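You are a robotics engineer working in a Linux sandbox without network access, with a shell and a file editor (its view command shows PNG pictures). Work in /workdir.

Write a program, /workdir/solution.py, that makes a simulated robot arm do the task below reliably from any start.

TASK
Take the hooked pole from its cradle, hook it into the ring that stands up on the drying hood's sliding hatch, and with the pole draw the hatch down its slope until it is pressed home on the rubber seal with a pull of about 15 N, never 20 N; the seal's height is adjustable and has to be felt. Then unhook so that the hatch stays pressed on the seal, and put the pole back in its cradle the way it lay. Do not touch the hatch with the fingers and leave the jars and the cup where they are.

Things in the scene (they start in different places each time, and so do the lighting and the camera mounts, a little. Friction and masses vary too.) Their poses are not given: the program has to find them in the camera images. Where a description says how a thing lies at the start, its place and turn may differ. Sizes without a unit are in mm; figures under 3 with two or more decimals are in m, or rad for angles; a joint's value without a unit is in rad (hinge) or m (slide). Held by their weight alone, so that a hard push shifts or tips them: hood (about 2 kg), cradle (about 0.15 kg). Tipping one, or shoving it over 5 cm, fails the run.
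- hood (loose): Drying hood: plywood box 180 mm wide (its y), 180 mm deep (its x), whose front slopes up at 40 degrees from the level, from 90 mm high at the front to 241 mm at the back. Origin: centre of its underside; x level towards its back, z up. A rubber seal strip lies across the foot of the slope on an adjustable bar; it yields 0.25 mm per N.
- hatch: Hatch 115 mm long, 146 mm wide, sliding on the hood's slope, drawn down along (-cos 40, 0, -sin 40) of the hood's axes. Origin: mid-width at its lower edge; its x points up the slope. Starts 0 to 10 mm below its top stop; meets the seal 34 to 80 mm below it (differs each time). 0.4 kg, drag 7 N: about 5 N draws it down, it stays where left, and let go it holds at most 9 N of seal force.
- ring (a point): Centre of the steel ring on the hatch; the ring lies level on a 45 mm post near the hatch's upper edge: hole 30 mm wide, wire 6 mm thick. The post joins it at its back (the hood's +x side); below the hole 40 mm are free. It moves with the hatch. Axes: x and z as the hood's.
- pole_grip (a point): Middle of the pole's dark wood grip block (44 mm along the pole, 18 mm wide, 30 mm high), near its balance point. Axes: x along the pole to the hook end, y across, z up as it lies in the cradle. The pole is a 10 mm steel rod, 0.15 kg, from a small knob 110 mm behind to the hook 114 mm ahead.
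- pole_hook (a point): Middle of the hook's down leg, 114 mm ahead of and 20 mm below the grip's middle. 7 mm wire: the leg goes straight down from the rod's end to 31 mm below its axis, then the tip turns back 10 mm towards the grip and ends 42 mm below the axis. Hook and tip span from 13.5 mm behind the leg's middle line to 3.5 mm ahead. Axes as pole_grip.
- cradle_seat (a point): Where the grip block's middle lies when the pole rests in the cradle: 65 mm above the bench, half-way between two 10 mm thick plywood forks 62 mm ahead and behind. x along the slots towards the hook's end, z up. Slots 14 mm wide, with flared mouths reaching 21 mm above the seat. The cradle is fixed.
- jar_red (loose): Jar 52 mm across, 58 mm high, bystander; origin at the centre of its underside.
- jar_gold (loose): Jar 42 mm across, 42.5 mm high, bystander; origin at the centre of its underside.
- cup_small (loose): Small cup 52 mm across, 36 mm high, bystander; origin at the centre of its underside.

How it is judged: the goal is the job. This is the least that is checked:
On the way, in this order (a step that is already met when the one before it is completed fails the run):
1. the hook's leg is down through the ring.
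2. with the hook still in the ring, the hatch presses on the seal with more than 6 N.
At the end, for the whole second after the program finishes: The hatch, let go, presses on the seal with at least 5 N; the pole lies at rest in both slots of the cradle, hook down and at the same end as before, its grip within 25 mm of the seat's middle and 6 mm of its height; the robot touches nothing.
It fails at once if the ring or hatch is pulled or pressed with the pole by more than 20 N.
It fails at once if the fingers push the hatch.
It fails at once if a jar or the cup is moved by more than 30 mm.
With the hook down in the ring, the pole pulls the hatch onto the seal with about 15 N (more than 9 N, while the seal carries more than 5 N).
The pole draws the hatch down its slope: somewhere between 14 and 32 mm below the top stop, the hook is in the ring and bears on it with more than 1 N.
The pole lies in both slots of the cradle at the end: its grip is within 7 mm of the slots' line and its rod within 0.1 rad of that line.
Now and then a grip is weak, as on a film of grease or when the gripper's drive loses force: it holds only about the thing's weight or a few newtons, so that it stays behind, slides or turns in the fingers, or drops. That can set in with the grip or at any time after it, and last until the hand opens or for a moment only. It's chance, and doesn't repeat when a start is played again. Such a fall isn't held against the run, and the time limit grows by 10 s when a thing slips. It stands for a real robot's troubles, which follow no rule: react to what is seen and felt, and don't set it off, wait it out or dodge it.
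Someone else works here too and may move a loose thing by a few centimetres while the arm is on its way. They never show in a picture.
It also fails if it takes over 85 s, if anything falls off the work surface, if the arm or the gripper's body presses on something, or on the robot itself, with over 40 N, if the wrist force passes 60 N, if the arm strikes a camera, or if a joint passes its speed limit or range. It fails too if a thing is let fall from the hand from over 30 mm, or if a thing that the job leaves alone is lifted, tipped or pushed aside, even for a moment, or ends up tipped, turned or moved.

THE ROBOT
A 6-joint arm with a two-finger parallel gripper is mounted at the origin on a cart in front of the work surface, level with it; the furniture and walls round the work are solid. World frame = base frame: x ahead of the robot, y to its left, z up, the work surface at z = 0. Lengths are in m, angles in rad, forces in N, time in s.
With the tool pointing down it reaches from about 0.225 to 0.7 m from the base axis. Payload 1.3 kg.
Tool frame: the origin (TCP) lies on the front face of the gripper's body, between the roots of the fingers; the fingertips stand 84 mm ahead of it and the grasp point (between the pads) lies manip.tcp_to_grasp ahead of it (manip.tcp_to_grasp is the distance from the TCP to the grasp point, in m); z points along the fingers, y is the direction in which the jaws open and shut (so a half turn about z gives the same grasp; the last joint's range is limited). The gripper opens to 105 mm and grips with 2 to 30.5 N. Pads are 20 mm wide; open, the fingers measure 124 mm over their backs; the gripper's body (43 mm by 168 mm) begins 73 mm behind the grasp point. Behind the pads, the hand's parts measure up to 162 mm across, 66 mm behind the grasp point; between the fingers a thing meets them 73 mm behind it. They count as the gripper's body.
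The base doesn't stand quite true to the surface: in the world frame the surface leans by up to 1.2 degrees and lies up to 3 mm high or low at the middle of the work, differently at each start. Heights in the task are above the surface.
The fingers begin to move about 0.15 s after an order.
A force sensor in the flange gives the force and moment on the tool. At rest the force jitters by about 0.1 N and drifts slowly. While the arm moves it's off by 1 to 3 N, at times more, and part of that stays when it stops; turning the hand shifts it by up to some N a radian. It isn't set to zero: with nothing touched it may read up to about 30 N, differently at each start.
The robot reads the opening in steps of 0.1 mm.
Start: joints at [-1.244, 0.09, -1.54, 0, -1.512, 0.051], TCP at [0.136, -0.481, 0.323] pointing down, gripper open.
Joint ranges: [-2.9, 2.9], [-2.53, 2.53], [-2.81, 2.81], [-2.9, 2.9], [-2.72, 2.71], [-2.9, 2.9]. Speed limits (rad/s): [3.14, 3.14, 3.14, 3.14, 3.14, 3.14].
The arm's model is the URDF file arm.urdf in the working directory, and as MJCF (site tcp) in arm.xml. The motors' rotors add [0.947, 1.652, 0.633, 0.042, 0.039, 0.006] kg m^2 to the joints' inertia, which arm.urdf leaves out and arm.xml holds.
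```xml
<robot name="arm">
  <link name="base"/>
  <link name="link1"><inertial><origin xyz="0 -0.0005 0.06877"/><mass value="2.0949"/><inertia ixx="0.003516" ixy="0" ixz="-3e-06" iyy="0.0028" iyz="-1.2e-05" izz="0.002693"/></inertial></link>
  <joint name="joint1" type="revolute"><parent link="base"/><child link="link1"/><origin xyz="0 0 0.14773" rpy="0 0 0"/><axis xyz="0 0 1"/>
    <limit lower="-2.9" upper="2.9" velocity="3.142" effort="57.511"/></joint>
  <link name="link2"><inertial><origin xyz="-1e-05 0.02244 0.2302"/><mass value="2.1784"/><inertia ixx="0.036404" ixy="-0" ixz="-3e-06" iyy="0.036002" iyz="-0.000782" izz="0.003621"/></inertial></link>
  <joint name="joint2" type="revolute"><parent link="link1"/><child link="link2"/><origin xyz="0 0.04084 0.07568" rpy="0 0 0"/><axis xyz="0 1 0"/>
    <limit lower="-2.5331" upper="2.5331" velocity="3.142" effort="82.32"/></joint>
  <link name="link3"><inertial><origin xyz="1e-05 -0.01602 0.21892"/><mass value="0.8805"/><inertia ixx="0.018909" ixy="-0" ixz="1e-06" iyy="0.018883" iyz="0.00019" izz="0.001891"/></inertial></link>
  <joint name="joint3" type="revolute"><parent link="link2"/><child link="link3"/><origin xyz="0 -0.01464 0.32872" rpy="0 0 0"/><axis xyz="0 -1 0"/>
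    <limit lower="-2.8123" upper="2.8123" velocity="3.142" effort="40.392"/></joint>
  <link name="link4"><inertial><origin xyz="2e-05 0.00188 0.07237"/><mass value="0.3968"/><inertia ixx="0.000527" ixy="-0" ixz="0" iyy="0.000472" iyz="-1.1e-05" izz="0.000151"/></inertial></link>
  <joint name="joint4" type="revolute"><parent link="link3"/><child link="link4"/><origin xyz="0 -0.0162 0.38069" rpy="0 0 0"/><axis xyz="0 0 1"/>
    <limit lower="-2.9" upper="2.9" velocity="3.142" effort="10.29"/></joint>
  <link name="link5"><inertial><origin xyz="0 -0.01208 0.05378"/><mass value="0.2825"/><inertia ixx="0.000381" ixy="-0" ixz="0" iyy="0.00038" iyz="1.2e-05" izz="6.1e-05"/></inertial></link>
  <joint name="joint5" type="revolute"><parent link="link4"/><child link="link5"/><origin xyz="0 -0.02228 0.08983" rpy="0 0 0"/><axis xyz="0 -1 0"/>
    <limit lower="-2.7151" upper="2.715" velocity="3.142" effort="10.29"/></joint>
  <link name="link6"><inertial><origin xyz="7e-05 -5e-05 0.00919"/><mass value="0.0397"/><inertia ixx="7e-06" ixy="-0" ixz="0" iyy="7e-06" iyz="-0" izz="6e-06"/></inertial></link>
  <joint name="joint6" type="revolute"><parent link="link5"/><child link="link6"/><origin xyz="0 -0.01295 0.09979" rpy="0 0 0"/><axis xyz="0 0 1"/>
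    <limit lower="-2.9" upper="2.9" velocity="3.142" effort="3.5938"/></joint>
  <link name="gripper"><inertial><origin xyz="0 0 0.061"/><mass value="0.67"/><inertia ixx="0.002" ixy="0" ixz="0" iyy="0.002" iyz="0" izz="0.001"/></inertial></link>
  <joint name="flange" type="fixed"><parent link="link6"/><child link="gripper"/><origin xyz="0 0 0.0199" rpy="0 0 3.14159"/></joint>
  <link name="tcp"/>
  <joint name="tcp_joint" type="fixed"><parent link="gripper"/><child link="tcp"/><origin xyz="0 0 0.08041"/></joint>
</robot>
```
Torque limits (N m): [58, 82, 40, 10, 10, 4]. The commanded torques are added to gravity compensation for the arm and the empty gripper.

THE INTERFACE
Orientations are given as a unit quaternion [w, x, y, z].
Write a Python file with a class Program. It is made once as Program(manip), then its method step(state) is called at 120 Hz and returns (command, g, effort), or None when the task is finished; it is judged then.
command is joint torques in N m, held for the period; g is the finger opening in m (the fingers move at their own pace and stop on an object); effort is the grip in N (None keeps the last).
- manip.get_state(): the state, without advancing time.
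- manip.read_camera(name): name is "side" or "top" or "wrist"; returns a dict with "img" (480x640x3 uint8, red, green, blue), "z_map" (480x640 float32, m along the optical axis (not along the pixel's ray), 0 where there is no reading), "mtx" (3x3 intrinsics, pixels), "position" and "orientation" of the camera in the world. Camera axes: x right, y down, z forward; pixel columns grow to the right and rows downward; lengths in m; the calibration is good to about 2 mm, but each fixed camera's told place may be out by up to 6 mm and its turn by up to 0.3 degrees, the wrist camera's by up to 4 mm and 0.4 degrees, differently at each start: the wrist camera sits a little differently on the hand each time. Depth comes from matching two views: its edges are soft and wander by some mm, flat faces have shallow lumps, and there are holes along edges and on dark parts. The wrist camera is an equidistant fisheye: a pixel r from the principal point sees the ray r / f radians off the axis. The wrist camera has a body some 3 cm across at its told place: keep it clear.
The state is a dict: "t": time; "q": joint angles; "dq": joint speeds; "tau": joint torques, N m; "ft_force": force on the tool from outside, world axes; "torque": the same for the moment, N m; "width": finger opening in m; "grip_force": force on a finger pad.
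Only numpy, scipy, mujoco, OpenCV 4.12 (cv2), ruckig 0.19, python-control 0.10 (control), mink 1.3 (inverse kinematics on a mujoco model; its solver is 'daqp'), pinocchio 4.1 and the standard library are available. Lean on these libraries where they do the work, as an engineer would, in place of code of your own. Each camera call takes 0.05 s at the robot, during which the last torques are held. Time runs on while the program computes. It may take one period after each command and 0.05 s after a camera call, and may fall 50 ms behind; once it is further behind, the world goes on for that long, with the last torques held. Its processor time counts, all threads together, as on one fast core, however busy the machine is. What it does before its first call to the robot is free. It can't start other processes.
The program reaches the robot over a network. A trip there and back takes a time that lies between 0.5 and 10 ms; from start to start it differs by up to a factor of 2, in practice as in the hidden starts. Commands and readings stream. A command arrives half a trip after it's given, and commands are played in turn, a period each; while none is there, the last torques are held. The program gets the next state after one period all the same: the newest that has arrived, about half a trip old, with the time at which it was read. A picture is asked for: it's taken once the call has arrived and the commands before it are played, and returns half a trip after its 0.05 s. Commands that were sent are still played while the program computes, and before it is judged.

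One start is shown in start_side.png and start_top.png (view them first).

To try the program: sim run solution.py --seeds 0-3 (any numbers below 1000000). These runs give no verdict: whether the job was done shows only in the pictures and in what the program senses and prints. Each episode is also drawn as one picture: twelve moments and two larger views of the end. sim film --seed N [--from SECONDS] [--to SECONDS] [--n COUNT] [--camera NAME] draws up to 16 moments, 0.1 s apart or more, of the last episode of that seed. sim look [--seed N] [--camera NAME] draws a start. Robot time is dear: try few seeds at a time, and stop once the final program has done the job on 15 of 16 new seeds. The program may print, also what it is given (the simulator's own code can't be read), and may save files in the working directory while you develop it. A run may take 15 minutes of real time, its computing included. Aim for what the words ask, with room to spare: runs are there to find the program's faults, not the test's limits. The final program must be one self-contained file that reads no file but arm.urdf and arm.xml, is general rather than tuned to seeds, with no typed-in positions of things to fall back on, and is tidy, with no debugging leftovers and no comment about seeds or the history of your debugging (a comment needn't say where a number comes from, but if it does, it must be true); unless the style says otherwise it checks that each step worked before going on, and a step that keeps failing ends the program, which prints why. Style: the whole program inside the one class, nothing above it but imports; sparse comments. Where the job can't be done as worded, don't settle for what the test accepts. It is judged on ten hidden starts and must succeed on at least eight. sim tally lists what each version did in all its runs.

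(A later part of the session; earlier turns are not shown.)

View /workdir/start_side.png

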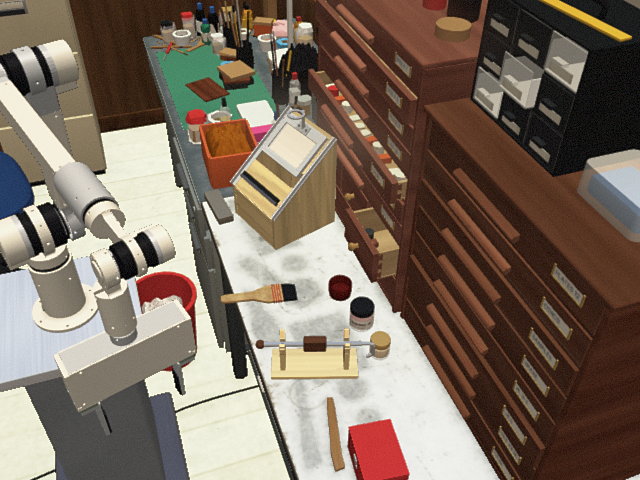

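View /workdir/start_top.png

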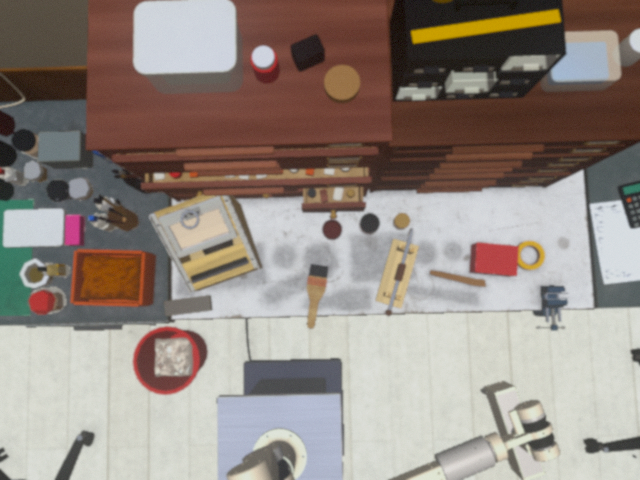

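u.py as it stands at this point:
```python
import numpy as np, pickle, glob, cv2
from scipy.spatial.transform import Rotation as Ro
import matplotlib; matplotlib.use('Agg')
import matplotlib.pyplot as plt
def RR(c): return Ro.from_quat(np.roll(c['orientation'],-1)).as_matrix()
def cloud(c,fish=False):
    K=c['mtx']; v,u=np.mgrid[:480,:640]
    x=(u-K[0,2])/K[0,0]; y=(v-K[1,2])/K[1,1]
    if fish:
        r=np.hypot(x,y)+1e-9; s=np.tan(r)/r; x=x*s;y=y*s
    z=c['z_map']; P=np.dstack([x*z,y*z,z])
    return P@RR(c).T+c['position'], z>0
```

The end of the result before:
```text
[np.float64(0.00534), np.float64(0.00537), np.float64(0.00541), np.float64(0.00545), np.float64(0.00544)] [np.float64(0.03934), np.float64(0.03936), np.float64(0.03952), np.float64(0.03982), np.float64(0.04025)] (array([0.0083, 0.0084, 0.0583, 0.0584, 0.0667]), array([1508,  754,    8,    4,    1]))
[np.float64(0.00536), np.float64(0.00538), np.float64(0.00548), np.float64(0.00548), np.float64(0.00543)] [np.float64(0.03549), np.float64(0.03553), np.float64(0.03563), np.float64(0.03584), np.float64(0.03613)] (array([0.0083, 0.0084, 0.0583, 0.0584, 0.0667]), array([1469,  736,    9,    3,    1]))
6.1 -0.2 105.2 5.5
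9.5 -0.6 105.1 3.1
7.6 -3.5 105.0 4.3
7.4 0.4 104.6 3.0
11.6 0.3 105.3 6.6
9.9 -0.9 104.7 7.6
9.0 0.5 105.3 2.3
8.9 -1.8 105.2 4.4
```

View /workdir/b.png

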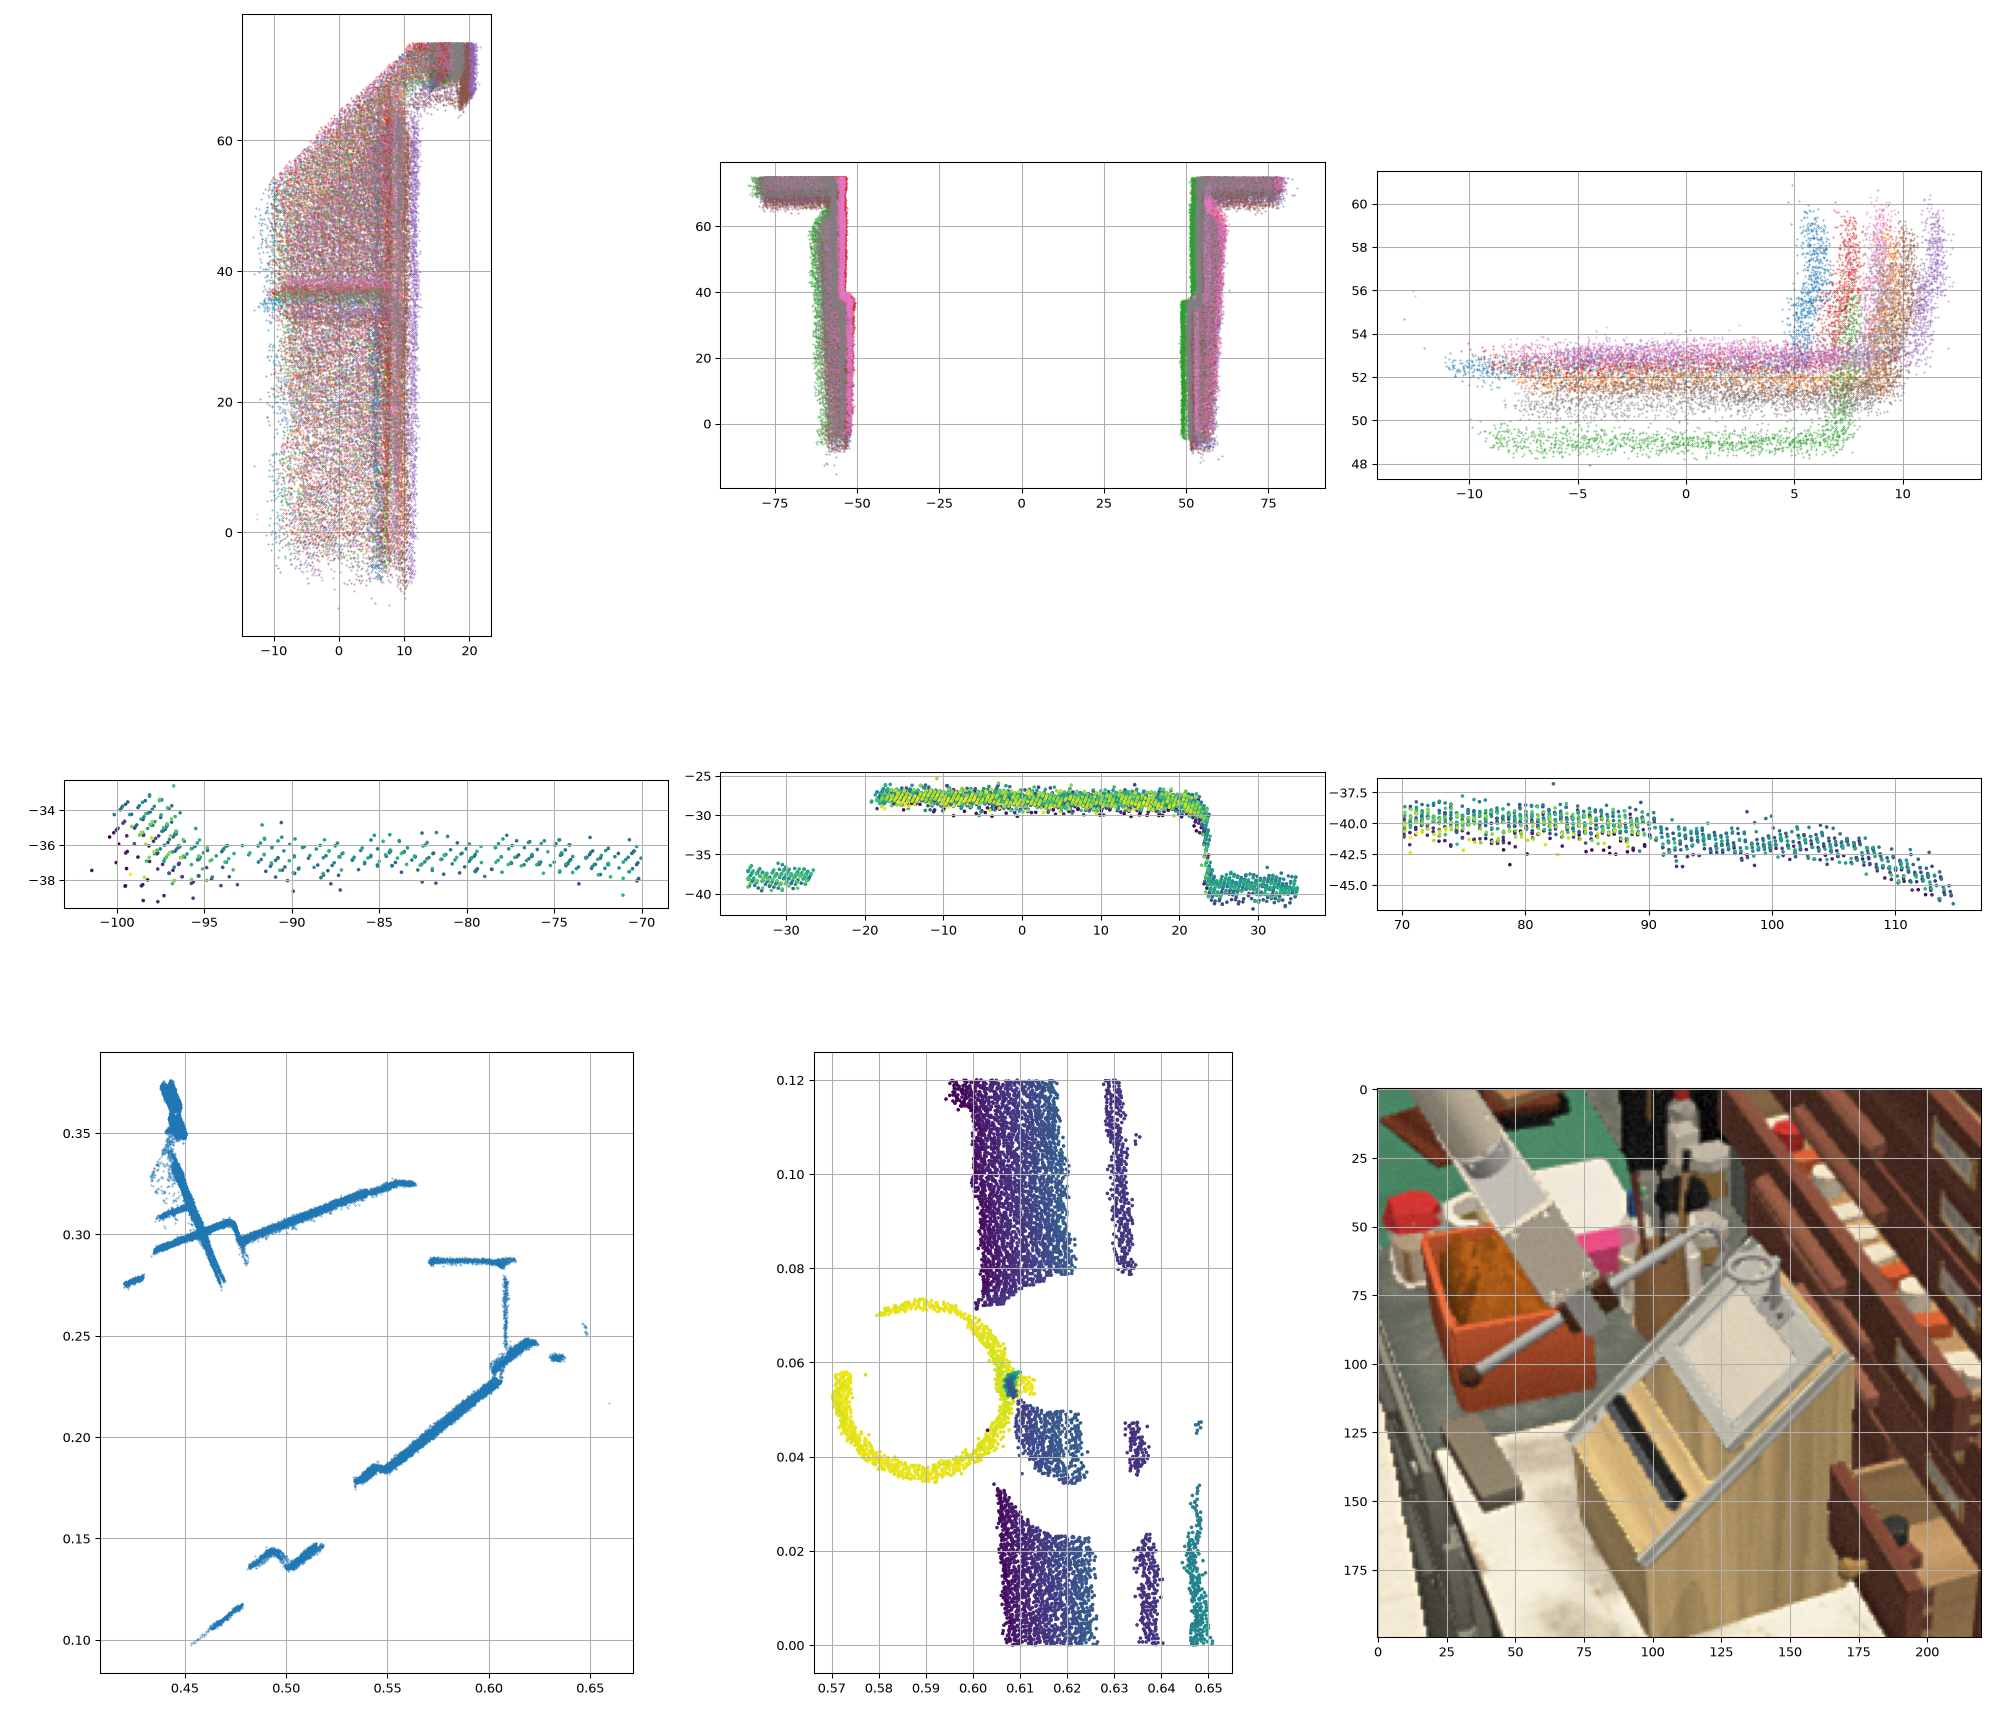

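```bash
cd /workdir; cat > solution.py <<'E'
import cv2
import mink
import mujoco
import numpy as np
import ruckig
from scipy.optimize import least_squares
from scipy.spatial.transform import Rotation


class Program:
    """Draws the hood's hatch onto its seal with the hooked pole and puts the pole back.

    The job is a generator that advances a pose reference once per control period.
    A pose is a pair (position, rotation matrix); the hand's position is the grasp point.
    """

    class Setback(Exception):
        """A step did not work; the job tidies up and tries again."""

    DT = 1 / 120
    BANDWIDTH = 22.0
    DRY_FRICTION = np.array([1.69, 4.8, 2.0, 0.38, 0.47, 0.15])
    WET_FRICTION = np.array([1.3, 4.0, 0.75, 0.39, 0.33, 0.18])
    UP = np.array([0.0, 0.0, 1.0])
    FLIP = np.diag([1.0, -1.0, -1.0])

    GRIP = 30.0
    POLE_WEIGHT = 1.5
    GRASP_DEPTH = 0.010
    WIRE = np.array([[89, 0, 0], [104, 0, 0], [111, 0, -3], [114, 0, -10],
                     [114, 0, -31], [111, 0, -37], [104, 0, -38.5]]) / 1000
    CROOK = np.array([0.1075, 0.0, -0.009])  # where the ring's wire sits in the hook
    RING_RADIUS = 0.018
    SLOPE = np.radians(40)
    PULL_PITCH = np.radians(32)  # nearly along the slope: little twist on the grip or the hood
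    PULL = 15.0

    def __init__(self, manip):
        self.manip = manip
        self.model = mujoco.MjModel.from_xml_path("arm.xml")
        self.model.opt.gravity[:] = 0
        self.data = mujoco.MjData(self.model)
        self.ik = mink.Configuration(self.model)
        self.ik_task = mink.FrameTask("tcp", "site", 1.0, 0.3, lm_damping=1e-6)
        self.ik_limits = [mink.ConfigurationLimit(self.model)]
        self.rng = np.random.default_rng(0)
        self.rays = {}
        self.camera_error = np.zeros(3)

        self.state = manip.get_state()
        self.q = self.state["q"].copy()
        self.last_q = self.q.copy()
        self.dq, self.ddq, self.integral = np.zeros((3, 6))
        self.p, self.R = self.hand()
        self.force = self.state["ft_force"].copy()
        self.slow_force = self.force.copy()
        self.load = np.zeros(3)
        self.tare = None
        self.opening = self.state["width"]

        self.grip_width = None
        self.held = None  # the pole's pose in the hand's frame
        self.hooked = False
        self.sealed = False
        self.plan = self.job()

    # ---------------------------------------------------------------- control

    def step(self, state):
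        self.state = state
        self.force = self.force + 0.25 * (state["ft_force"] - self.force)
        self.slow_force = self.slow_force + 0.03 * (self.force - self.slow_force)
        try:
            next(self.plan)
        except StopIteration:
            return None
        return self.torques(), self.opening, self.GRIP

    def torques(self):
        model, data, w = self.model, self.data, self.BANDWIDTH
        dq = (self.q - self.last_q) / self.DT
        self.ddq = self.ddq + 0.5 * ((dq - self.dq) / self.DT - self.ddq)
        self.dq, self.last_q = dq, self.q.copy()
        data.qpos[:], data.qvel[:] = self.q, dq
        mujoco.mj_forward(model, data)
        inertia, jac = np.zeros((6, 6)), np.zeros((3, 6))
        mujoco.mj_fullM(model, data, inertia)
        mujoco.mj_jac(model, data, jac, None, self.p, model.body("gripper").id)

        load = self.UP * (self.POLE_WEIGHT if self.grip_width else 0.0)
        if self.tare is not None:
            load = load - 0.9 * (self.force - self.tare)
        self.load = self.load + 0.12 * (load - self.load)

        # The reading is compared with the reference of two periods ago.
        error = self.q - 2 * self.DT * dq - self.state["q"]
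        rate = dq - 1.5 * self.DT * self.ddq - self.state["dq"]
        beyond = error - np.clip(error, -1.5e-4, 1.5e-4)
        self.integral = self.integral + 0.2 * w**3 * self.DT * inertia @ beyond
        friction = 0.92 * self.DRY_FRICTION * np.tanh((dq + 8 * error) / 0.005) + self.WET_FRICTION * dq
        return (inertia @ (self.ddq + w * w * error + 1.6 * w * rate)
                + data.qfrc_bias + self.integral + friction + jac.T @ self.load)

    def hand(self):
        self.data.qpos[:] = self.state["q"]
        mujoco.mj_kinematics(self.model, self.data)
        R = self.data.site_xmat[0].reshape(3, 3).copy()
        return self.data.site_xpos[0] + self.manip.tcp_to_grasp * R[:, 2], R

    def aim(self, p, R):
        self.p, self.R = p, R
        tcp = p - self.manip.tcp_to_grasp * R[:, 2]
        self.ik_task.set_target(mink.SE3.from_rotation_and_translation(mink.SO3.from_matrix(R), tcp))
        self.ik.update(self.q)
        for _ in range(2):
            dq = mink.solve_ik(self.ik, [self.ik_task], 1.0, "daqp", damping=1e-9, limits=self.ik_limits)
            self.ik.integrate_inplace(dq, 1.0)
        change = self.ik.q - self.q
        self.q = self.q + change / max(1.0, np.abs(change).max() / (2.4 * self.DT))

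    def move(self, p, R=None, speed=0.35, via=None, touch=None):
        """Move straight, or bent towards via. Brakes on a touch and then returns False."""
        p0, R0, force0 = self.p, self.R, self.force
        via = (p0 + p) / 2 if via is None else via
        turn = Rotation.from_matrix((R0 if R is None else R) @ R0.T).as_rotvec()
        length = max(np.linalg.norm(via - p0) + np.linalg.norm(p - via), 0.25 * np.linalg.norm(turn), 1e-4)
        otg, order, out = ruckig.Ruckig(1, self.DT), ruckig.InputParameter(1), ruckig.OutputParameter(1)
        order.target_position = [length]
        order.max_velocity, order.max_acceleration, order.max_jerk = [speed], [0.9], [7.0]
        stopped, working = False, True
        while working:
            working = otg.update(order, out) == ruckig.Result.Working
            out.pass_to_input(order)
            s = out.new_position[0] / length
            self.aim((1 - s)**2 * p0 + 2 * s * (1 - s) * via + s * s * p,
                     Rotation.from_rotvec(s * turn).as_matrix() @ R0)
            yield
            felt = (np.linalg.norm(self.force - force0) > touch if touch
                    else np.linalg.norm(self.force - self.slow_force) > 7.0)
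            if not stopped and (felt or self.grip_changed()):
                stopped = True
                order.control_interface = ruckig.ControlInterface.Velocity
                order.max_acceleration, order.max_jerk = [2.5], [60.0]
        if self.grip_changed():
            raise self.Setback("the pole slipped from the fingers")
        if stopped and not touch:
            yield from self.move(self.p + 0.01 * self.unit(p0 - self.p), touch=25.0)
            raise self.Setback("ran into something")
        return not stopped

    def wait(self, seconds):
        for _ in range(round(seconds / self.DT)):
            yield

    def rest_force(self, seconds=0.25):
        yield from self.wait(0.1)
        readings = []
        for _ in self.wait(seconds):
            readings.append(self.state["ft_force"])
            yield
        return np.mean(readings, axis=0)

    def grip_changed(self):
        return self.grip_width is not None and abs(self.state["width"] - self.grip_width) > 0.004

    # --------------------------------------------------------------- geometry

    @staticmethod
    def unit(v):
        return v / max(np.linalg.norm(v), 1e-9)

    @staticmethod
    def frame(yaw, pitch=0.0, roll=0.0):
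        return Rotation.from_euler("ZYX", [yaw, -pitch, roll]).as_matrix()

    @staticmethod
    def angles(R):
        yaw, dip, roll = Rotation.from_matrix(R).as_euler("ZYX")
        return yaw, -dip, roll

    def hand_for(self, point, target, pole_R):
        """The hand pose that brings a point of the held pole to target, the pole turned as pole_R."""
        R = pole_R @ self.held[1].T
        return target - pole_R @ point - R @ self.held[0], R

    def held_in_world(self):
        p, R = self.hand()
        return p + R @ self.held[0], R @ self.held[1]

    def pole_distance(self, x):
        """Signed distance of points, given in the pole's frame, from its surface."""
        box = np.abs(x) - [0.020, 0.007, 0.013]
        block = np.linalg.norm(np.maximum(box, 0), axis=1) + np.minimum(box.max(1), 0) - 0.002
        rod = np.maximum(np.hypot(x[:, 1], x[:, 2]) - 0.005, np.abs(x[:, 0] + 0.0055) - 0.0945)
        knob = np.linalg.norm(x - [-0.104, 0, 0], axis=1) - 0.008
        span = np.diff(self.WIRE, axis=0)
        rel = x[:, None] - self.WIRE[:-1]
        along = np.clip((rel * span).sum(2) / (span * span).sum(1), 0, 1)
        wire = np.linalg.norm(rel - along[..., None] * span, axis=2).min(1) - 0.0035
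        return np.minimum.reduce([block, rod, knob, wire])

    def sample(self, points, count):
        return points if len(points) <= count else points[self.rng.choice(len(points), count, replace=False)]

    # ------------------------------------------------------------- perception

    def cloud(self, name):
        """World points and their colours; the wrist camera's soft edges are left out."""
        shot = self.manip.read_camera(name)
        z = shot["z_map"]
        good = z > 0
        if name not in self.rays:
            K = shot["mtx"]
            v, u = np.indices(z.shape)
            xy = np.dstack([(u - K[0, 2]) / K[0, 0], (v - K[1, 2]) / K[1, 1]])
            if name == "wrist":
                angle = np.linalg.norm(xy, axis=2, keepdims=True) + 1e-9
                xy = xy * np.tan(angle) / angle
            self.rays[name] = np.dstack([xy, np.ones(z.shape)]).astype(np.float32)
        origin = shot["position"]
        if name == "wrist":
            box = np.ones((3, 3), np.uint8)
            spread = cv2.dilate(z, box) - cv2.erode(np.where(good, z, np.float32(9)), box)
            good &= (spread < 0.002 + 0.02 * z) & (z < 0.6)
            origin = origin - self.hand()[1] @ self.camera_error
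        R = Rotation.from_quat(shot["orientation"], scalar_first=True).as_matrix()
        return (self.rays[name][good] * z[good, None]) @ R.T + origin, shot["img"][good]

    def look(self, settle=0.12):
        yield from self.wait(settle)
        self.points, self.colours = self.cloud("wrist")

    def calibrate(self):
        """Find the wrist camera's mounting error from where it sees the open fingers."""
        p, R = self.hand()
        x = (self.points - p) @ R
        x = x[(np.abs(x[:, 0]) < 0.03) & (np.abs(x[:, 1]) < 0.075) & (x[:, 2] > -0.046) & (x[:, 2] < 0)]
        front = np.percentile(x[x[:, 2] > -0.03, 0], 85)
        inner = x[np.abs(x[:, 0] - front + 0.009) < 0.005]
        pads = inner[inner[:, 2] > -0.03, 1]
        left, right = np.median(pads[pads < 0]), np.median(pads[pads > 0])
        behind = np.abs(inner[:, 1] - (left + right) / 2) - (right - left) / 2
        ledge = np.median(inner[(np.abs(behind - 0.0014) < 0.0005) & (inner[:, 2] < -0.028), 2])
        error = np.array([front - 0.00875, (left + right) / 2, ledge + 0.0363])
        self.camera_error = np.clip(np.nan_to_num(error), -0.005, 0.005)

    def height(self, points):
        return points[..., 2] - points[..., :2] @ self.bench[:2] - self.bench[2]

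    def survey(self):
        """Rough places of the bench, the cradle and the ring, from the top camera."""
        points, _ = self.cloud("top")
        points = points[(np.abs(points[:, 0] - 0.48) < 0.28) & (np.abs(points[:, 1]) < 0.7) & (points[:, 2] > -0.04)]
        flat = points[np.abs(points[:, 2]) < 0.025][::10]
        basis, keep = np.c_[flat[:, :2], np.ones(len(flat))], np.ones(len(flat), bool)
        for tolerance in (0.008, 0.004, 0.003, 0.003):
            self.bench = np.linalg.lstsq(basis[keep], flat[keep, 2], rcond=None)[0]
            keep = np.abs(basis @ self.bench - flat[:, 2]) < tolerance
        heights = self.height(points)
        cell, corner = 0.004, np.array([0.0, -0.9])
        relief = np.full((250, 450), np.nan, np.float32)
        np.fmax.at(relief, tuple(np.rint((points[:, :2] - corner) / cell).astype(int).T), heights)

        def match(name, shape, low, high):
            shape, cells = np.array(shape), np.argwhere((relief > low) & (relief < high))
            best = (0.014, None, None)
            for yaw in np.radians(np.arange(-88, 90, 4)) if len(cells) else ():
                offsets = np.rint(shape[:, :2] @ self.frame(yaw)[:2, :2].T / cell).astype(int)
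                seen = relief.ravel()[(cells @ [450, 1])[:, None] + offsets @ [450, 1]]
                misfit = np.fmin(np.abs(seen - shape[:, 2]), 0.025).mean(1)
                if misfit.min() < best[0]:
                    best = (misfit.min(), cells[misfit.argmin()] * cell + corner, yaw)
            if best[1] is None:
                raise self.Setback(f"the top camera does not show the {name}")
            return np.r_[best[1], best[1] @ self.bench[:2] + self.bench[2]], best[2]

        foot, yaw = match("pole in its cradle",
                          [(x, 0, 0.078 if abs(x) < 0.025 else 0.068) for x in np.linspace(-0.1, 0.1, 21)]
                          + [(x, y, 0.075) for x in (-0.062, 0.062) for y in (-0.014, 0.014)]
                          + [(x, y, 0.01) for x in (-0.09, -0.035, 0, 0.035, 0.09) for y in (-0.024, 0.024)],
                          0.07, 0.09)
        self.seat = (foot + 0.065 * self.UP, self.frame(yaw))
        rise = np.tan(self.SLOPE)
        foot, yaw = match("hood",
                          [(x, y, 0.173 + rise * x) for x in (-0.08, -0.06, -0.04, 0.01, 0.03, 0.05, 0.07)
                           for y in (-0.08, -0.04, 0.04, 0.08)]
                          + [(-0.105, y, 0) for y in (-0.08, -0.04, 0, 0.04, 0.08)]
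                          + [(x, y, 0) for x in (-0.08, -0.03, 0.03) for y in (-0.105, 0.105)], 0.15, 0.2)
        x = (points - foot) @ self.frame(yaw)
        ring = points[(np.abs(x[:, 1]) < 0.035) & (np.abs(x[:, 0] - 0.025) < 0.05)
                      & (heights > 0.203 + rise * x[:, 0]) & (heights < 0.295)]
        if len(ring) < 10:
            raise self.Setback("the top camera does not show the ring")
        self.ring = np.r_[np.median(ring[:, :2], axis=0), np.percentile(ring[:, 2], 85)]
        self.hood_yaw = yaw

    def fit_pole(self, p, R, reaches=(0.012, 0.004), points=None):
        """Refine a guess at the pole's pose; None if the pole is not seen there."""
        points = self.points if points is None else points
        x = (points - p) @ R
        points = points[(np.abs(x[:, 0]) < 0.135) & (np.abs(x[:, 1]) < 0.012 + reaches[0]) & (np.abs(x[:, 2]) < 0.05)]
        points = self.sample(points, 3000)
        for reach in reaches:
            x = (points - p) @ R
            x = self.sample(x[self.pole_distance(x) < reach], 700)
            if len(x) < 80:
                return None

            def misfit(v):
                moved = (x - v[:3]) @ Rotation.from_rotvec(v[3:]).as_matrix()
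                return np.r_[self.pole_distance(moved), 0.02 * v[:3], 0.002 * v[3:]]

            v = least_squares(misfit, np.zeros(6), loss="cauchy", f_scale=reach / 5, max_nfev=10,
                              x_scale=[1, 1, 1, 50, 10, 10], ftol=1e-3).x
            p, R = p + R @ v[:3], R @ Rotation.from_rotvec(v[3:]).as_matrix()
        x = (points - p) @ R
        distance = self.pole_distance(x)
        along = x[np.abs(distance) < 0.0015, 0]
        seen = np.histogram(along, np.arange(-0.1, 0.11, 0.01))[0] > 2
        near = (distance < 0.005) & (np.abs(x[:, 0]) < 0.045) & (np.abs(x[:, 1]) < 0.007)
        if seen.sum() < 8 or seen[8:12].sum() < 3 or np.mean(np.abs(distance[near]) < 0.002) < 0.85:
            return None
        return p, R

    def measure_grip(self):
        """Update the pole's pose in the hand from the last picture; returns how far it has shifted."""
        p, R = self.hand()
        x = (self.points - p) @ R
        fingers = (np.abs(x[:, 0]) < 0.014) & (np.abs(x[:, 1]) > self.state["width"] / 2 - 0.002)
        points = self.points[(np.abs(x[:, 1]) < 0.018) & ~fingers]
        guess = self.held_in_world()
        pole = self.fit_pole(*guess, points=points)
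        if pole is None:
            raise self.Setback("the pole is not seen in the hand")
        # The pads fix the pole's roll in the hand.
        along = R.T @ pole[1][:, 0]
        roll = np.round(self.angles(self.FLIP @ R.T @ pole[1])[2] / (np.pi / 2)) * np.pi / 2
        turned = self.FLIP @ self.frame(-np.arctan2(along[1], along[0]), -np.arcsin(along[2]), roll)
        before, self.held = self.held, (R.T @ (pole[0] - p), turned)
        return max(np.linalg.norm(self.held[0] - before[0]), 0.05 * np.linalg.norm(turned[:, 0] - before[1][:, 0]))

    def free_points(self):
        """The last picture's points without the hand and a held pole."""
        p, R = self.hand()
        x = (self.points - p) @ R
        free = (x[:, 2] > 0.013) | (x[:, 0] > 0.03)
        if self.held is not None:
            x = (x - self.held[0]) @ self.held[1]
            near = np.flatnonzero((np.abs(x) < [0.13, 0.02, 0.05]).all(1))
            free[near[self.pole_distance(x[near]) < 0.004]] = False
        return self.points[free]

    def measure_cradle(self):
        """Update the seat from the prongs of the two forks."""
        points, (p, R) = self.free_points(), self.seat
        x = (points - p) @ R
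        x = x[(np.abs(x[:, 2] - 0.017) < 0.008) & (np.abs(x[:, 1]) < 0.06) & (np.abs(x[:, 0]) < 0.11)]
        forks = []
        for end in (-0.062, 0.062):
            fork = x[(np.abs(x[:, 0] - end) < 0.035)]
            if len(fork) < 20:
                return False
            left, right = np.percentile(fork[:, 1], [3, 97])
            if not 0.032 < right - left < 0.048:
                return False
            forks.append(np.array([np.median(fork[:, 0]), (left + right) / 2, 0]))
        span = forks[1] - forks[0]
        if abs(np.linalg.norm(span) - 0.124) > 0.008:
            return False
        self.seat = (p + R @ (forks[0] + forks[1]) / 2, R @ self.frame(np.arctan2(span[1], span[0])))
        return True

    def measure_ring(self):
        """Update the ring's centre and the hatch's slope from the last picture."""
        points = self.free_points()
        points = points[np.linalg.norm(points - self.ring, axis=1) < 0.14]
        level = points[np.abs(points[:, 2] - self.ring[2]) < 0.015]
        # A ring gathers votes from all round at its radius and has an empty hole.
        cell, half = 0.001, 90
        cells = np.rint((level[:, :2] - self.ring[:2]) / cell).astype(int) + half
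        cells = cells[((cells >= 0) & (cells <= 2 * half)).all(1)]
        image = np.zeros((2 * half + 1,) * 2, np.float32)
        image[tuple(cells.T)] = 1
        radius = np.hypot(*np.mgrid[-27:28, -27:28]) * cell
        off = np.abs(radius - self.RING_RADIUS)
        votes = cv2.filter2D(image, -1, (off < 0.0025) - 1.0 * ((off > 0.005) & (radius < 0.027)))
        centre = np.r_[self.ring[:2] + (np.array(np.unravel_index(votes.argmax(), votes.shape)) - half) * cell, 0]
        wire = level[np.abs(np.linalg.norm(level[:, :2] - centre[:2], axis=1) - self.RING_RADIUS) < 0.005]
        if len(wire) < 60:
            return False
        centre[2] = np.median(wire[:, 2]) - 0.0025

        def misfit(c):
            return np.hypot(np.linalg.norm(wire[:, :2] - c[:2], axis=1) - self.RING_RADIUS, wire[:, 2] - c[2]) - 0.003

        centre = least_squares(misfit, centre, loss="cauchy", f_scale=0.001, max_nfev=20).x
        on = wire[np.abs(misfit(centre)) < 0.0015] - centre
        if (np.histogram(np.arctan2(on[:, 1], on[:, 0]), 12, (-np.pi, np.pi))[0] > 3).sum() < 7:
            return False

        x = (points - centre) @ self.frame(self.hood_yaw, self.SLOPE)
        x = self.sample(x[(np.abs(x[:, 0] + 0.068) < 0.025) & (np.abs(x[:, 1]) < 0.04) & (np.abs(x[:, 2] + 0.05) < 0.02)], 1500)
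        if len(x) < 200:
            return False
        basis = np.c_[x[:, :2], np.ones(len(x))]
        plane = least_squares(lambda w: basis @ w - x[:, 2], [0, 0, np.median(x[:, 2])], loss="cauchy", f_scale=0.001).x
        normal = self.frame(self.hood_yaw, self.SLOPE) @ self.unit(np.array([-plane[0], -plane[1], 1]))
        across = self.unit(np.cross(normal, [-self.bench[0], -self.bench[1], 1]))
        self.down_slope = np.cross(normal, across)
        self.hood_yaw = np.arctan2(-self.down_slope[1], -self.down_slope[0])
        self.ring = centre
        return True

    # ------------------------------------------------------------------ steps

    def job(self):
        try:
            yield from self.look(0)
            self.calibrate()
            self.survey()
            yield
        except self.Setback as why:
            print(f"Giving up: {why}.")
            return
        pole, first = self.seat, True
        try:
            yield from self.move(pole[0] + 0.11 * self.UP - 0.03 * pole[1][:, 0], pole[1] @ self.FLIP)
            yield from self.look()
            pole = self.fit_pole(*pole, reaches=(0.016, 0.008, 0.004))
            yaw, pitch, _ = self.angles(pole[1])
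            self.seat = (pole[0], self.frame(yaw, pitch))
            self.measure_cradle()
            yield from self.pick_up(pole)
            yield from self.hook_ring()
            yield from self.draw_hatch()
            yield from self.unhook()
            yield from self.look()
            self.measure_grip()
            self.measure_ring()
            yield from self.put_down()
            yield from self.look()
            print(self.fit_pole(*self.seat), self.seat)
        except self.Setback as why:
            print(f"Giving up: {why}.")
            yield from self.look()

    def pick_up(self, pole):
        yaw, pitch, _ = self.angles(pole[1])
        R = self.frame(yaw, pitch) @ self.FLIP
        p = pole[0] + self.GRASP_DEPTH * R[:, 2]
        self.opening = 0.045
        yield from self.move(p - 0.05 * R[:, 2], R)
        if not (yield from self.move(p, speed=0.1, touch=5.0)):
            raise self.Setback("the fingers met something on the way to the grip block")
        self.opening = 0.022
        yield from self.wait(0.25)
        self.opening = 0.0
        yield from self.wait(0.35)
        p, R = self.hand()
        self.grip_width = self.state["width"]
        self.held = (R.T @ (pole[0] - p), R.T @ pole[1])
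        yield from self.move(self.p + 0.03 * self.UP, speed=0.1)
        yield from self.look()
        if self.measure_grip() > 0.005:
            raise self.Setback("the pole did not come up with the hand")

    def hook_pose(self, ahead=0.0, above=0.0):
        """The hand pose that puts the crook on the ring's near side, or ahead of and above it."""
        pole_R = self.frame(self.hood_yaw, self.PULL_PITCH)
        wire = self.ring - self.RING_RADIUS * self.frame(self.hood_yaw)[:, 0]
        return self.hand_for(self.CROOK, wire + ahead * pole_R[:, 0] + above * self.UP, pole_R)

    def hook_ring(self):
        p, R = self.hook_pose(-0.01, 0.07)
        yield from self.move(p, R, via=np.array([min(p[0], self.p[0]) - 0.02, self.p[1], p[2] - 0.02]))
        yield from self.look()
        self.measure_grip()
        if not self.measure_ring():
            raise self.Setback("the ring is not seen")
        yield from self.move(*self.hook_pose(0.006, 0.036), speed=0.12)
        yield from self.look()
        self.measure_grip()
        if not self.measure_ring():
            raise self.Setback("the ring is not seen")
        yield from self.move(*self.hook_pose(0.006, 0.033), speed=0.05)
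        self.hooked = True
        if not (yield from self.move(*self.hook_pose(0.006), speed=0.04, touch=2.5)):
            raise self.Setback("the hook met the ring's wire")

    def pull_force(self):
        return -(self.force - self.tare) @ self.down_slope

    def pull(self, goal, distance, speed):
        """Draw down the slope, slowing as the pull nears goal. True once it is reached."""
        start, v = self.p, 0.0
        while True:
            left = distance - (self.p - start) @ self.down_slope
            gap = goal - max(self.pull_force(), np.linalg.norm(self.force - self.tare))
            if self.grip_changed():
                raise self.Setback("the pole slipped from the fingers")
            if gap < 0 or left < 0:
                return gap < 0
            v = min(v + 0.2 * self.DT, speed, 0.0012 + 0.0012 * gap + 0.0008 * gap**2, 0.002 + np.sqrt(0.3 * left))
            self.aim(self.p + v * self.DT * self.down_slope, self.R)
            yield

    def draw_hatch(self):
        self.tare = yield from self.rest_force()
        start = self.p
        while not (yield from self.pull(9.0, 0.012, 0.022)):
            yield from self.look(0.05)
            if self.measure_grip() > 0.002:
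                raise self.Setback("the pole slid in the fingers")
            if np.linalg.norm(self.p - start) > 0.1:
                raise self.Setback("the seal was not felt")
        # Slacken and zero the force sensor again just before the press.
        yield from self.move(self.p - 0.004 * self.down_slope, speed=0.03, touch=30.0)
        yield from self.wait(0.15)
        self.tare = yield from self.rest_force()
        pressed = yield from self.pull(self.PULL, 0.012, 0.008)
        force = (yield from self.rest_force(0.3)) - self.tare
        print(pressed, force @ self.down_slope, np.linalg.norm(force), self.R.T @ force, np.linalg.norm(self.p - start))
        self.ring = self.ring + self.down_slope * (np.linalg.norm(self.p - start) - 0.006)
        yield from self.look(0)
        self.measure_grip()

    def unhook(self):
        yield from self.move(*self.hook_pose(0.006), speed=0.03, touch=30.0)
        yield from self.wait(0.1)
        self.tare = None
        if not (yield from self.move(*self.hook_pose(0.006, 0.045), speed=0.07, touch=3.0)):
            raise self.Setback("the hook caught on its way out")
        self.hooked = False

    def put_down(self):
        seat, seat_R = self.seat
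        side = np.sign((self.p - seat) @ seat_R[:, 1])
        p, R = self.hand_for(np.zeros(3), seat + seat_R @ [-0.04, 0.06 * side, 0.12], seat_R)
        yield from self.move(p, R, via=np.array([min(p[0], self.p[0]), p[1] + 0.3 * (self.p[1] - p[1]), self.p[2] + 0.03]))
        yield from self.look()
        self.measure_grip()
        self.measure_cradle()
        p, R = self.hand_for(np.zeros(3), *self.seat)
        yield from self.move(p + 0.035 * self.UP, R, via=p + 0.1 * self.UP)
        yield from self.look()
        self.measure_grip()
        p, R = self.hand_for(np.zeros(3), *self.seat)
        yield from self.move(p + 0.008 * self.UP, R, speed=0.06, touch=3.0)
        yield from self.move(p - 0.003 * self.UP, R, speed=0.015, touch=2.0)
        self.grip_width = self.held = None
        self.opening = 0.045
        yield from self.wait(0.45)
        yield from self.move(self.p + 0.1 * self.UP - 0.03 * self.R[:, 0], via=self.p + 0.08 * self.UP)
E
cat > devtail.py <<'E'


import pickle, time, os
Base = Program
class Program(Base):
    def __init__(self, manip):
        self.log=[]; self.shots=[]; self.notes=[]
        outer=self
        class M:
            tcp_to_grasp=manip.tcp_to_grasp
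            def get_state(s): return manip.get_state()
            def read_camera(s,n):
                c=manip.read_camera(n); outer.shots.append((n,c,outer.state,outer.held,getattr(outer,'ring',None),getattr(outer,'seat',None))); return c
        Base.__init__(self,M())
        self.tag='%d'%(abs(self.state['ft_force'][0])*1e4)
        print('tag',self.tag)
    def say(self,*a):
        with np.printoptions(precision=1,suppress=True): print('%.1f'%self.state['t'],*a)
    def calibrate(self):
        Base.calibrate(self); self.say('cam',self.camera_error*1e3)
    def measure_grip(self):
        t=time.process_time(); r=Base.measure_grip(self)
        if r>.0008 or VERB: self.say('grip',self.held[0]*1e3,np.degrees(self.angles(self.FLIP@self.held[1])),'shift %.1f cpu %.2f'%(r*1e3,time.process_time()-t))
        return r
    def measure_ring(self):
        a=self.ring; r=Base.measure_ring(self); self.say('ring',r,self.ring*1e3,(self.ring-a)*1e3,'yaw %.1f slope %.1f'%(np.degrees(self.hood_yaw),np.degrees(np.arcsin(-getattr(self,'down_slope',[0,0,0])[2])))); return r
    def measure_cradle(self):
        a=self.seat; r=Base.measure_cradle(self); self.say('cradle',r,self.seat[0]*1e3,(self.seat[0]-a[0])@a[1]*1e3,np.degrees(self.angles(a[1].T@self.seat[1]))); return r
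    def step(self,st):
        try: r=Base.step(self,st)
        except Exception:
            import traceback; print(traceback.format_exc()); r=None
        if r is None:
            pickle.dump((np.array(self.log),self.shots),open('/workdir/d/r_%s.pkl'%self.tag,'wb')); return None
        p,R=self.hand()
        self.log.append(np.r_[st['t'],self.q,st['q'],st['dq'],r[0],st['ft_force'],st['torque'],st['width'],st['grip_force'],self.integral,p,self.p,R.ravel()])
        return self.fault(r)
    def fault(self,r): return r
VERB=0
E
cat > mk.sh <<'E'
cat solution.py devtail.py $1 > dev.py
E
cat > pl.py <<'E'
from u import *
import sys
L,shots=pickle.load(open('d/r_%s.pkl'%sys.argv[1],'rb'))
if len(sys.argv)>2: L=L[(L[:,0]>float(sys.argv[2]))&(L[:,0]<float(sys.argv[3]))]
fig,a=plt.subplots(6,1,figsize=(18,15),sharex=True); t=L[:,0]; R=L[:,45:54].reshape(-1,3,3)
a[0].plot(t,(L[:,1:7]-L[:,7:13]-2/120*L[:,13:19])*1e3);a[0].legend('123456');a[1].plot(t,L[:,13:19]);a[2].plot(t,L[:,39:42]*1e3-L[0,39:42]*1e3)
a[3].plot(t,np.einsum('nij,ni->nj',R,L[:,25:28]-L[:10,25:28].mean(0)));a[4].plot(t,L[:,28:31]-L[0,28:31]);a[5].plot(t,L[:,31]*1e3,t,L[:,32])
for x in a:x.grid()
plt.tight_layout();plt.savefig('c.png',dpi=90)
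E
python3 - <<'E'
import solution,pickle,glob,time,numpy as np
class M:
    tcp_to_grasp=.0728
    def get_state(s): return o['st']
    def read_camera(s,c): return dict(o[c])
np.set_printoptions(precision=1,suppress=True)
for f in sorted(glob.glob('d/g_*')):
    o=pickle.load(open(f,'rb')); p=solution.Program(M()); t=time.time(); p.step(o['st']); print(p.camera_error*1e3,p.seat[0]*1e3,p.ring*1e3,time.time()-t)
for f,g in zip(sorted(glob.glob('d/e_*')),(3,2)):
    o=pickle.load(open(sorted(glob.glob('d/g_*'))[g],'rb')); p=solution.Program(M()); p.step(o['st'])
    log,pics=pickle.load(open(f,'rb'))
    def see(n):
        o['wrist']=pics[n]; p.state=pics[n]['st']; t=time.time(); list(p.look(0)); print(n,'%.3f'%(time.time()-t),end=' ')
    for n in('p12','p5'):
        see(n);t=time.time(); pole=p.fit_pole(*p.seat,reaches=(.016,.008,.004)); print(pole[0]*1e3,np.degrees(p.angles(pole[1])),time.time()-t)
    p.seat=(pole[0],p.frame(*p.angles(pole[1])[:2]))
    for n in('p12','p5'):
        see(n);print(p.measure_cradle(),p.seat[0]*1e3,np.degrees(p.angles(p.seat[1])))
    see('held0');h=p.hand();p.held=(h[1].T@(pole[0]-h[0]),h[1].T@pole[1])
    for n in ('held0','held','tilt','r1','r2'):
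        see(n);t=time.time();print(p.measure_grip()*1e3,p.held[0]*1e3,np.degrees(p.angles(p.FLIP@p.held[1])),time.time()-t)
        if n[0]=='r': t=time.time();print(p.measure_ring(),p.ring*1e3,np.degrees(p.hood_yaw),np.degrees(np.arcsin(p.down_slope[2])),time.time()-t)
E
```

```text
[-2.7 -0.2  1.2] [ 464.  -324.    68.9] [583.6  74.6 280.7] 0.07946395874023438
[ 0.7 -0.6 -1.5] [ 476.  -244.    64.9] [578.8 161.7 273.2] 0.06645584106445312
[-1.2 -3.5 -0.2] [ 456.  -300.    61.6] [597.   63.4 270.8] 0.06573271751403809
[-1.3  0.4 -1.4] [ 460. -332.   65.] [597.9 126.3 277.4] 0.0649728775024414
[2.9 0.3 2.6] [ 496.  -356.    61.9] [592.9 140.4 275.6] 0.06548666954040527
[ 1.2 -0.9  3.6] [ 452.  -324.    62.8] [583.5 136.5 268.1] 0.07415914535522461
[ 0.2  0.5 -2.3] [ 456.  -308.    70.3] [589.8 154.6 276.7] 0.0646204948425293
[ 0.1 -1.8 -0.1] [ 448.  -364.    57.6] [586.1 105.9 275. ] 0.06984829902648926
p12 0.010 [ 455.4 -333.1   67.8] [-8.6 -0.3  3.5] 0.04156780242919922
p5 0.011 [ 455.  -333.5   67.6] [-8.7 -0.3  1.8] 0.036379337310791016
p12 0.010 True [ 456.4 -332.9   67.5] [-8.7 -0.3  0. ]
p5 0.012 True [ 457.7 -333.7   67.5] [-8.8 -0.3 -0. ]
held0 0.013 held0 0.011 1.6587055134130901 [-5.2  0.3 -2.5] [ 0.  -0.3 -0. ] 0.030951738357543945
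held 0.011 0.0904253550201249 [-5.3  0.4 -2.4] [ 0.  -0.3  0. ] 0.02301621437072754
tilt 0.012 0.25794732298451534 [-5.1  0.2 -2.4] [-0.1 -0.3  0. ] 0.025070905685424805
r1 0.010 0.178529261533183 [-5.1  0.3 -2.4] [ 0.1 -0.3  0. ] 0.022313594818115234
True [580.8 120.7 288.4] 9.520664551061003 -39.90579207702676 0.02648615837097168
r2 0.011 2.0812695313867984 [-5.2  0.6 -2.4] [0.3 2.1 0. ] 0.035772085189819336
True [586.3 122.3 288.3] 6.7579771285948125 -39.957943193431305 0.02941441535949707
p12 0.010 
Traceback (most recent call last):
  File "<stdin>", line 15, in <module>
TypeError: 'NoneType' object is not subscriptable
```

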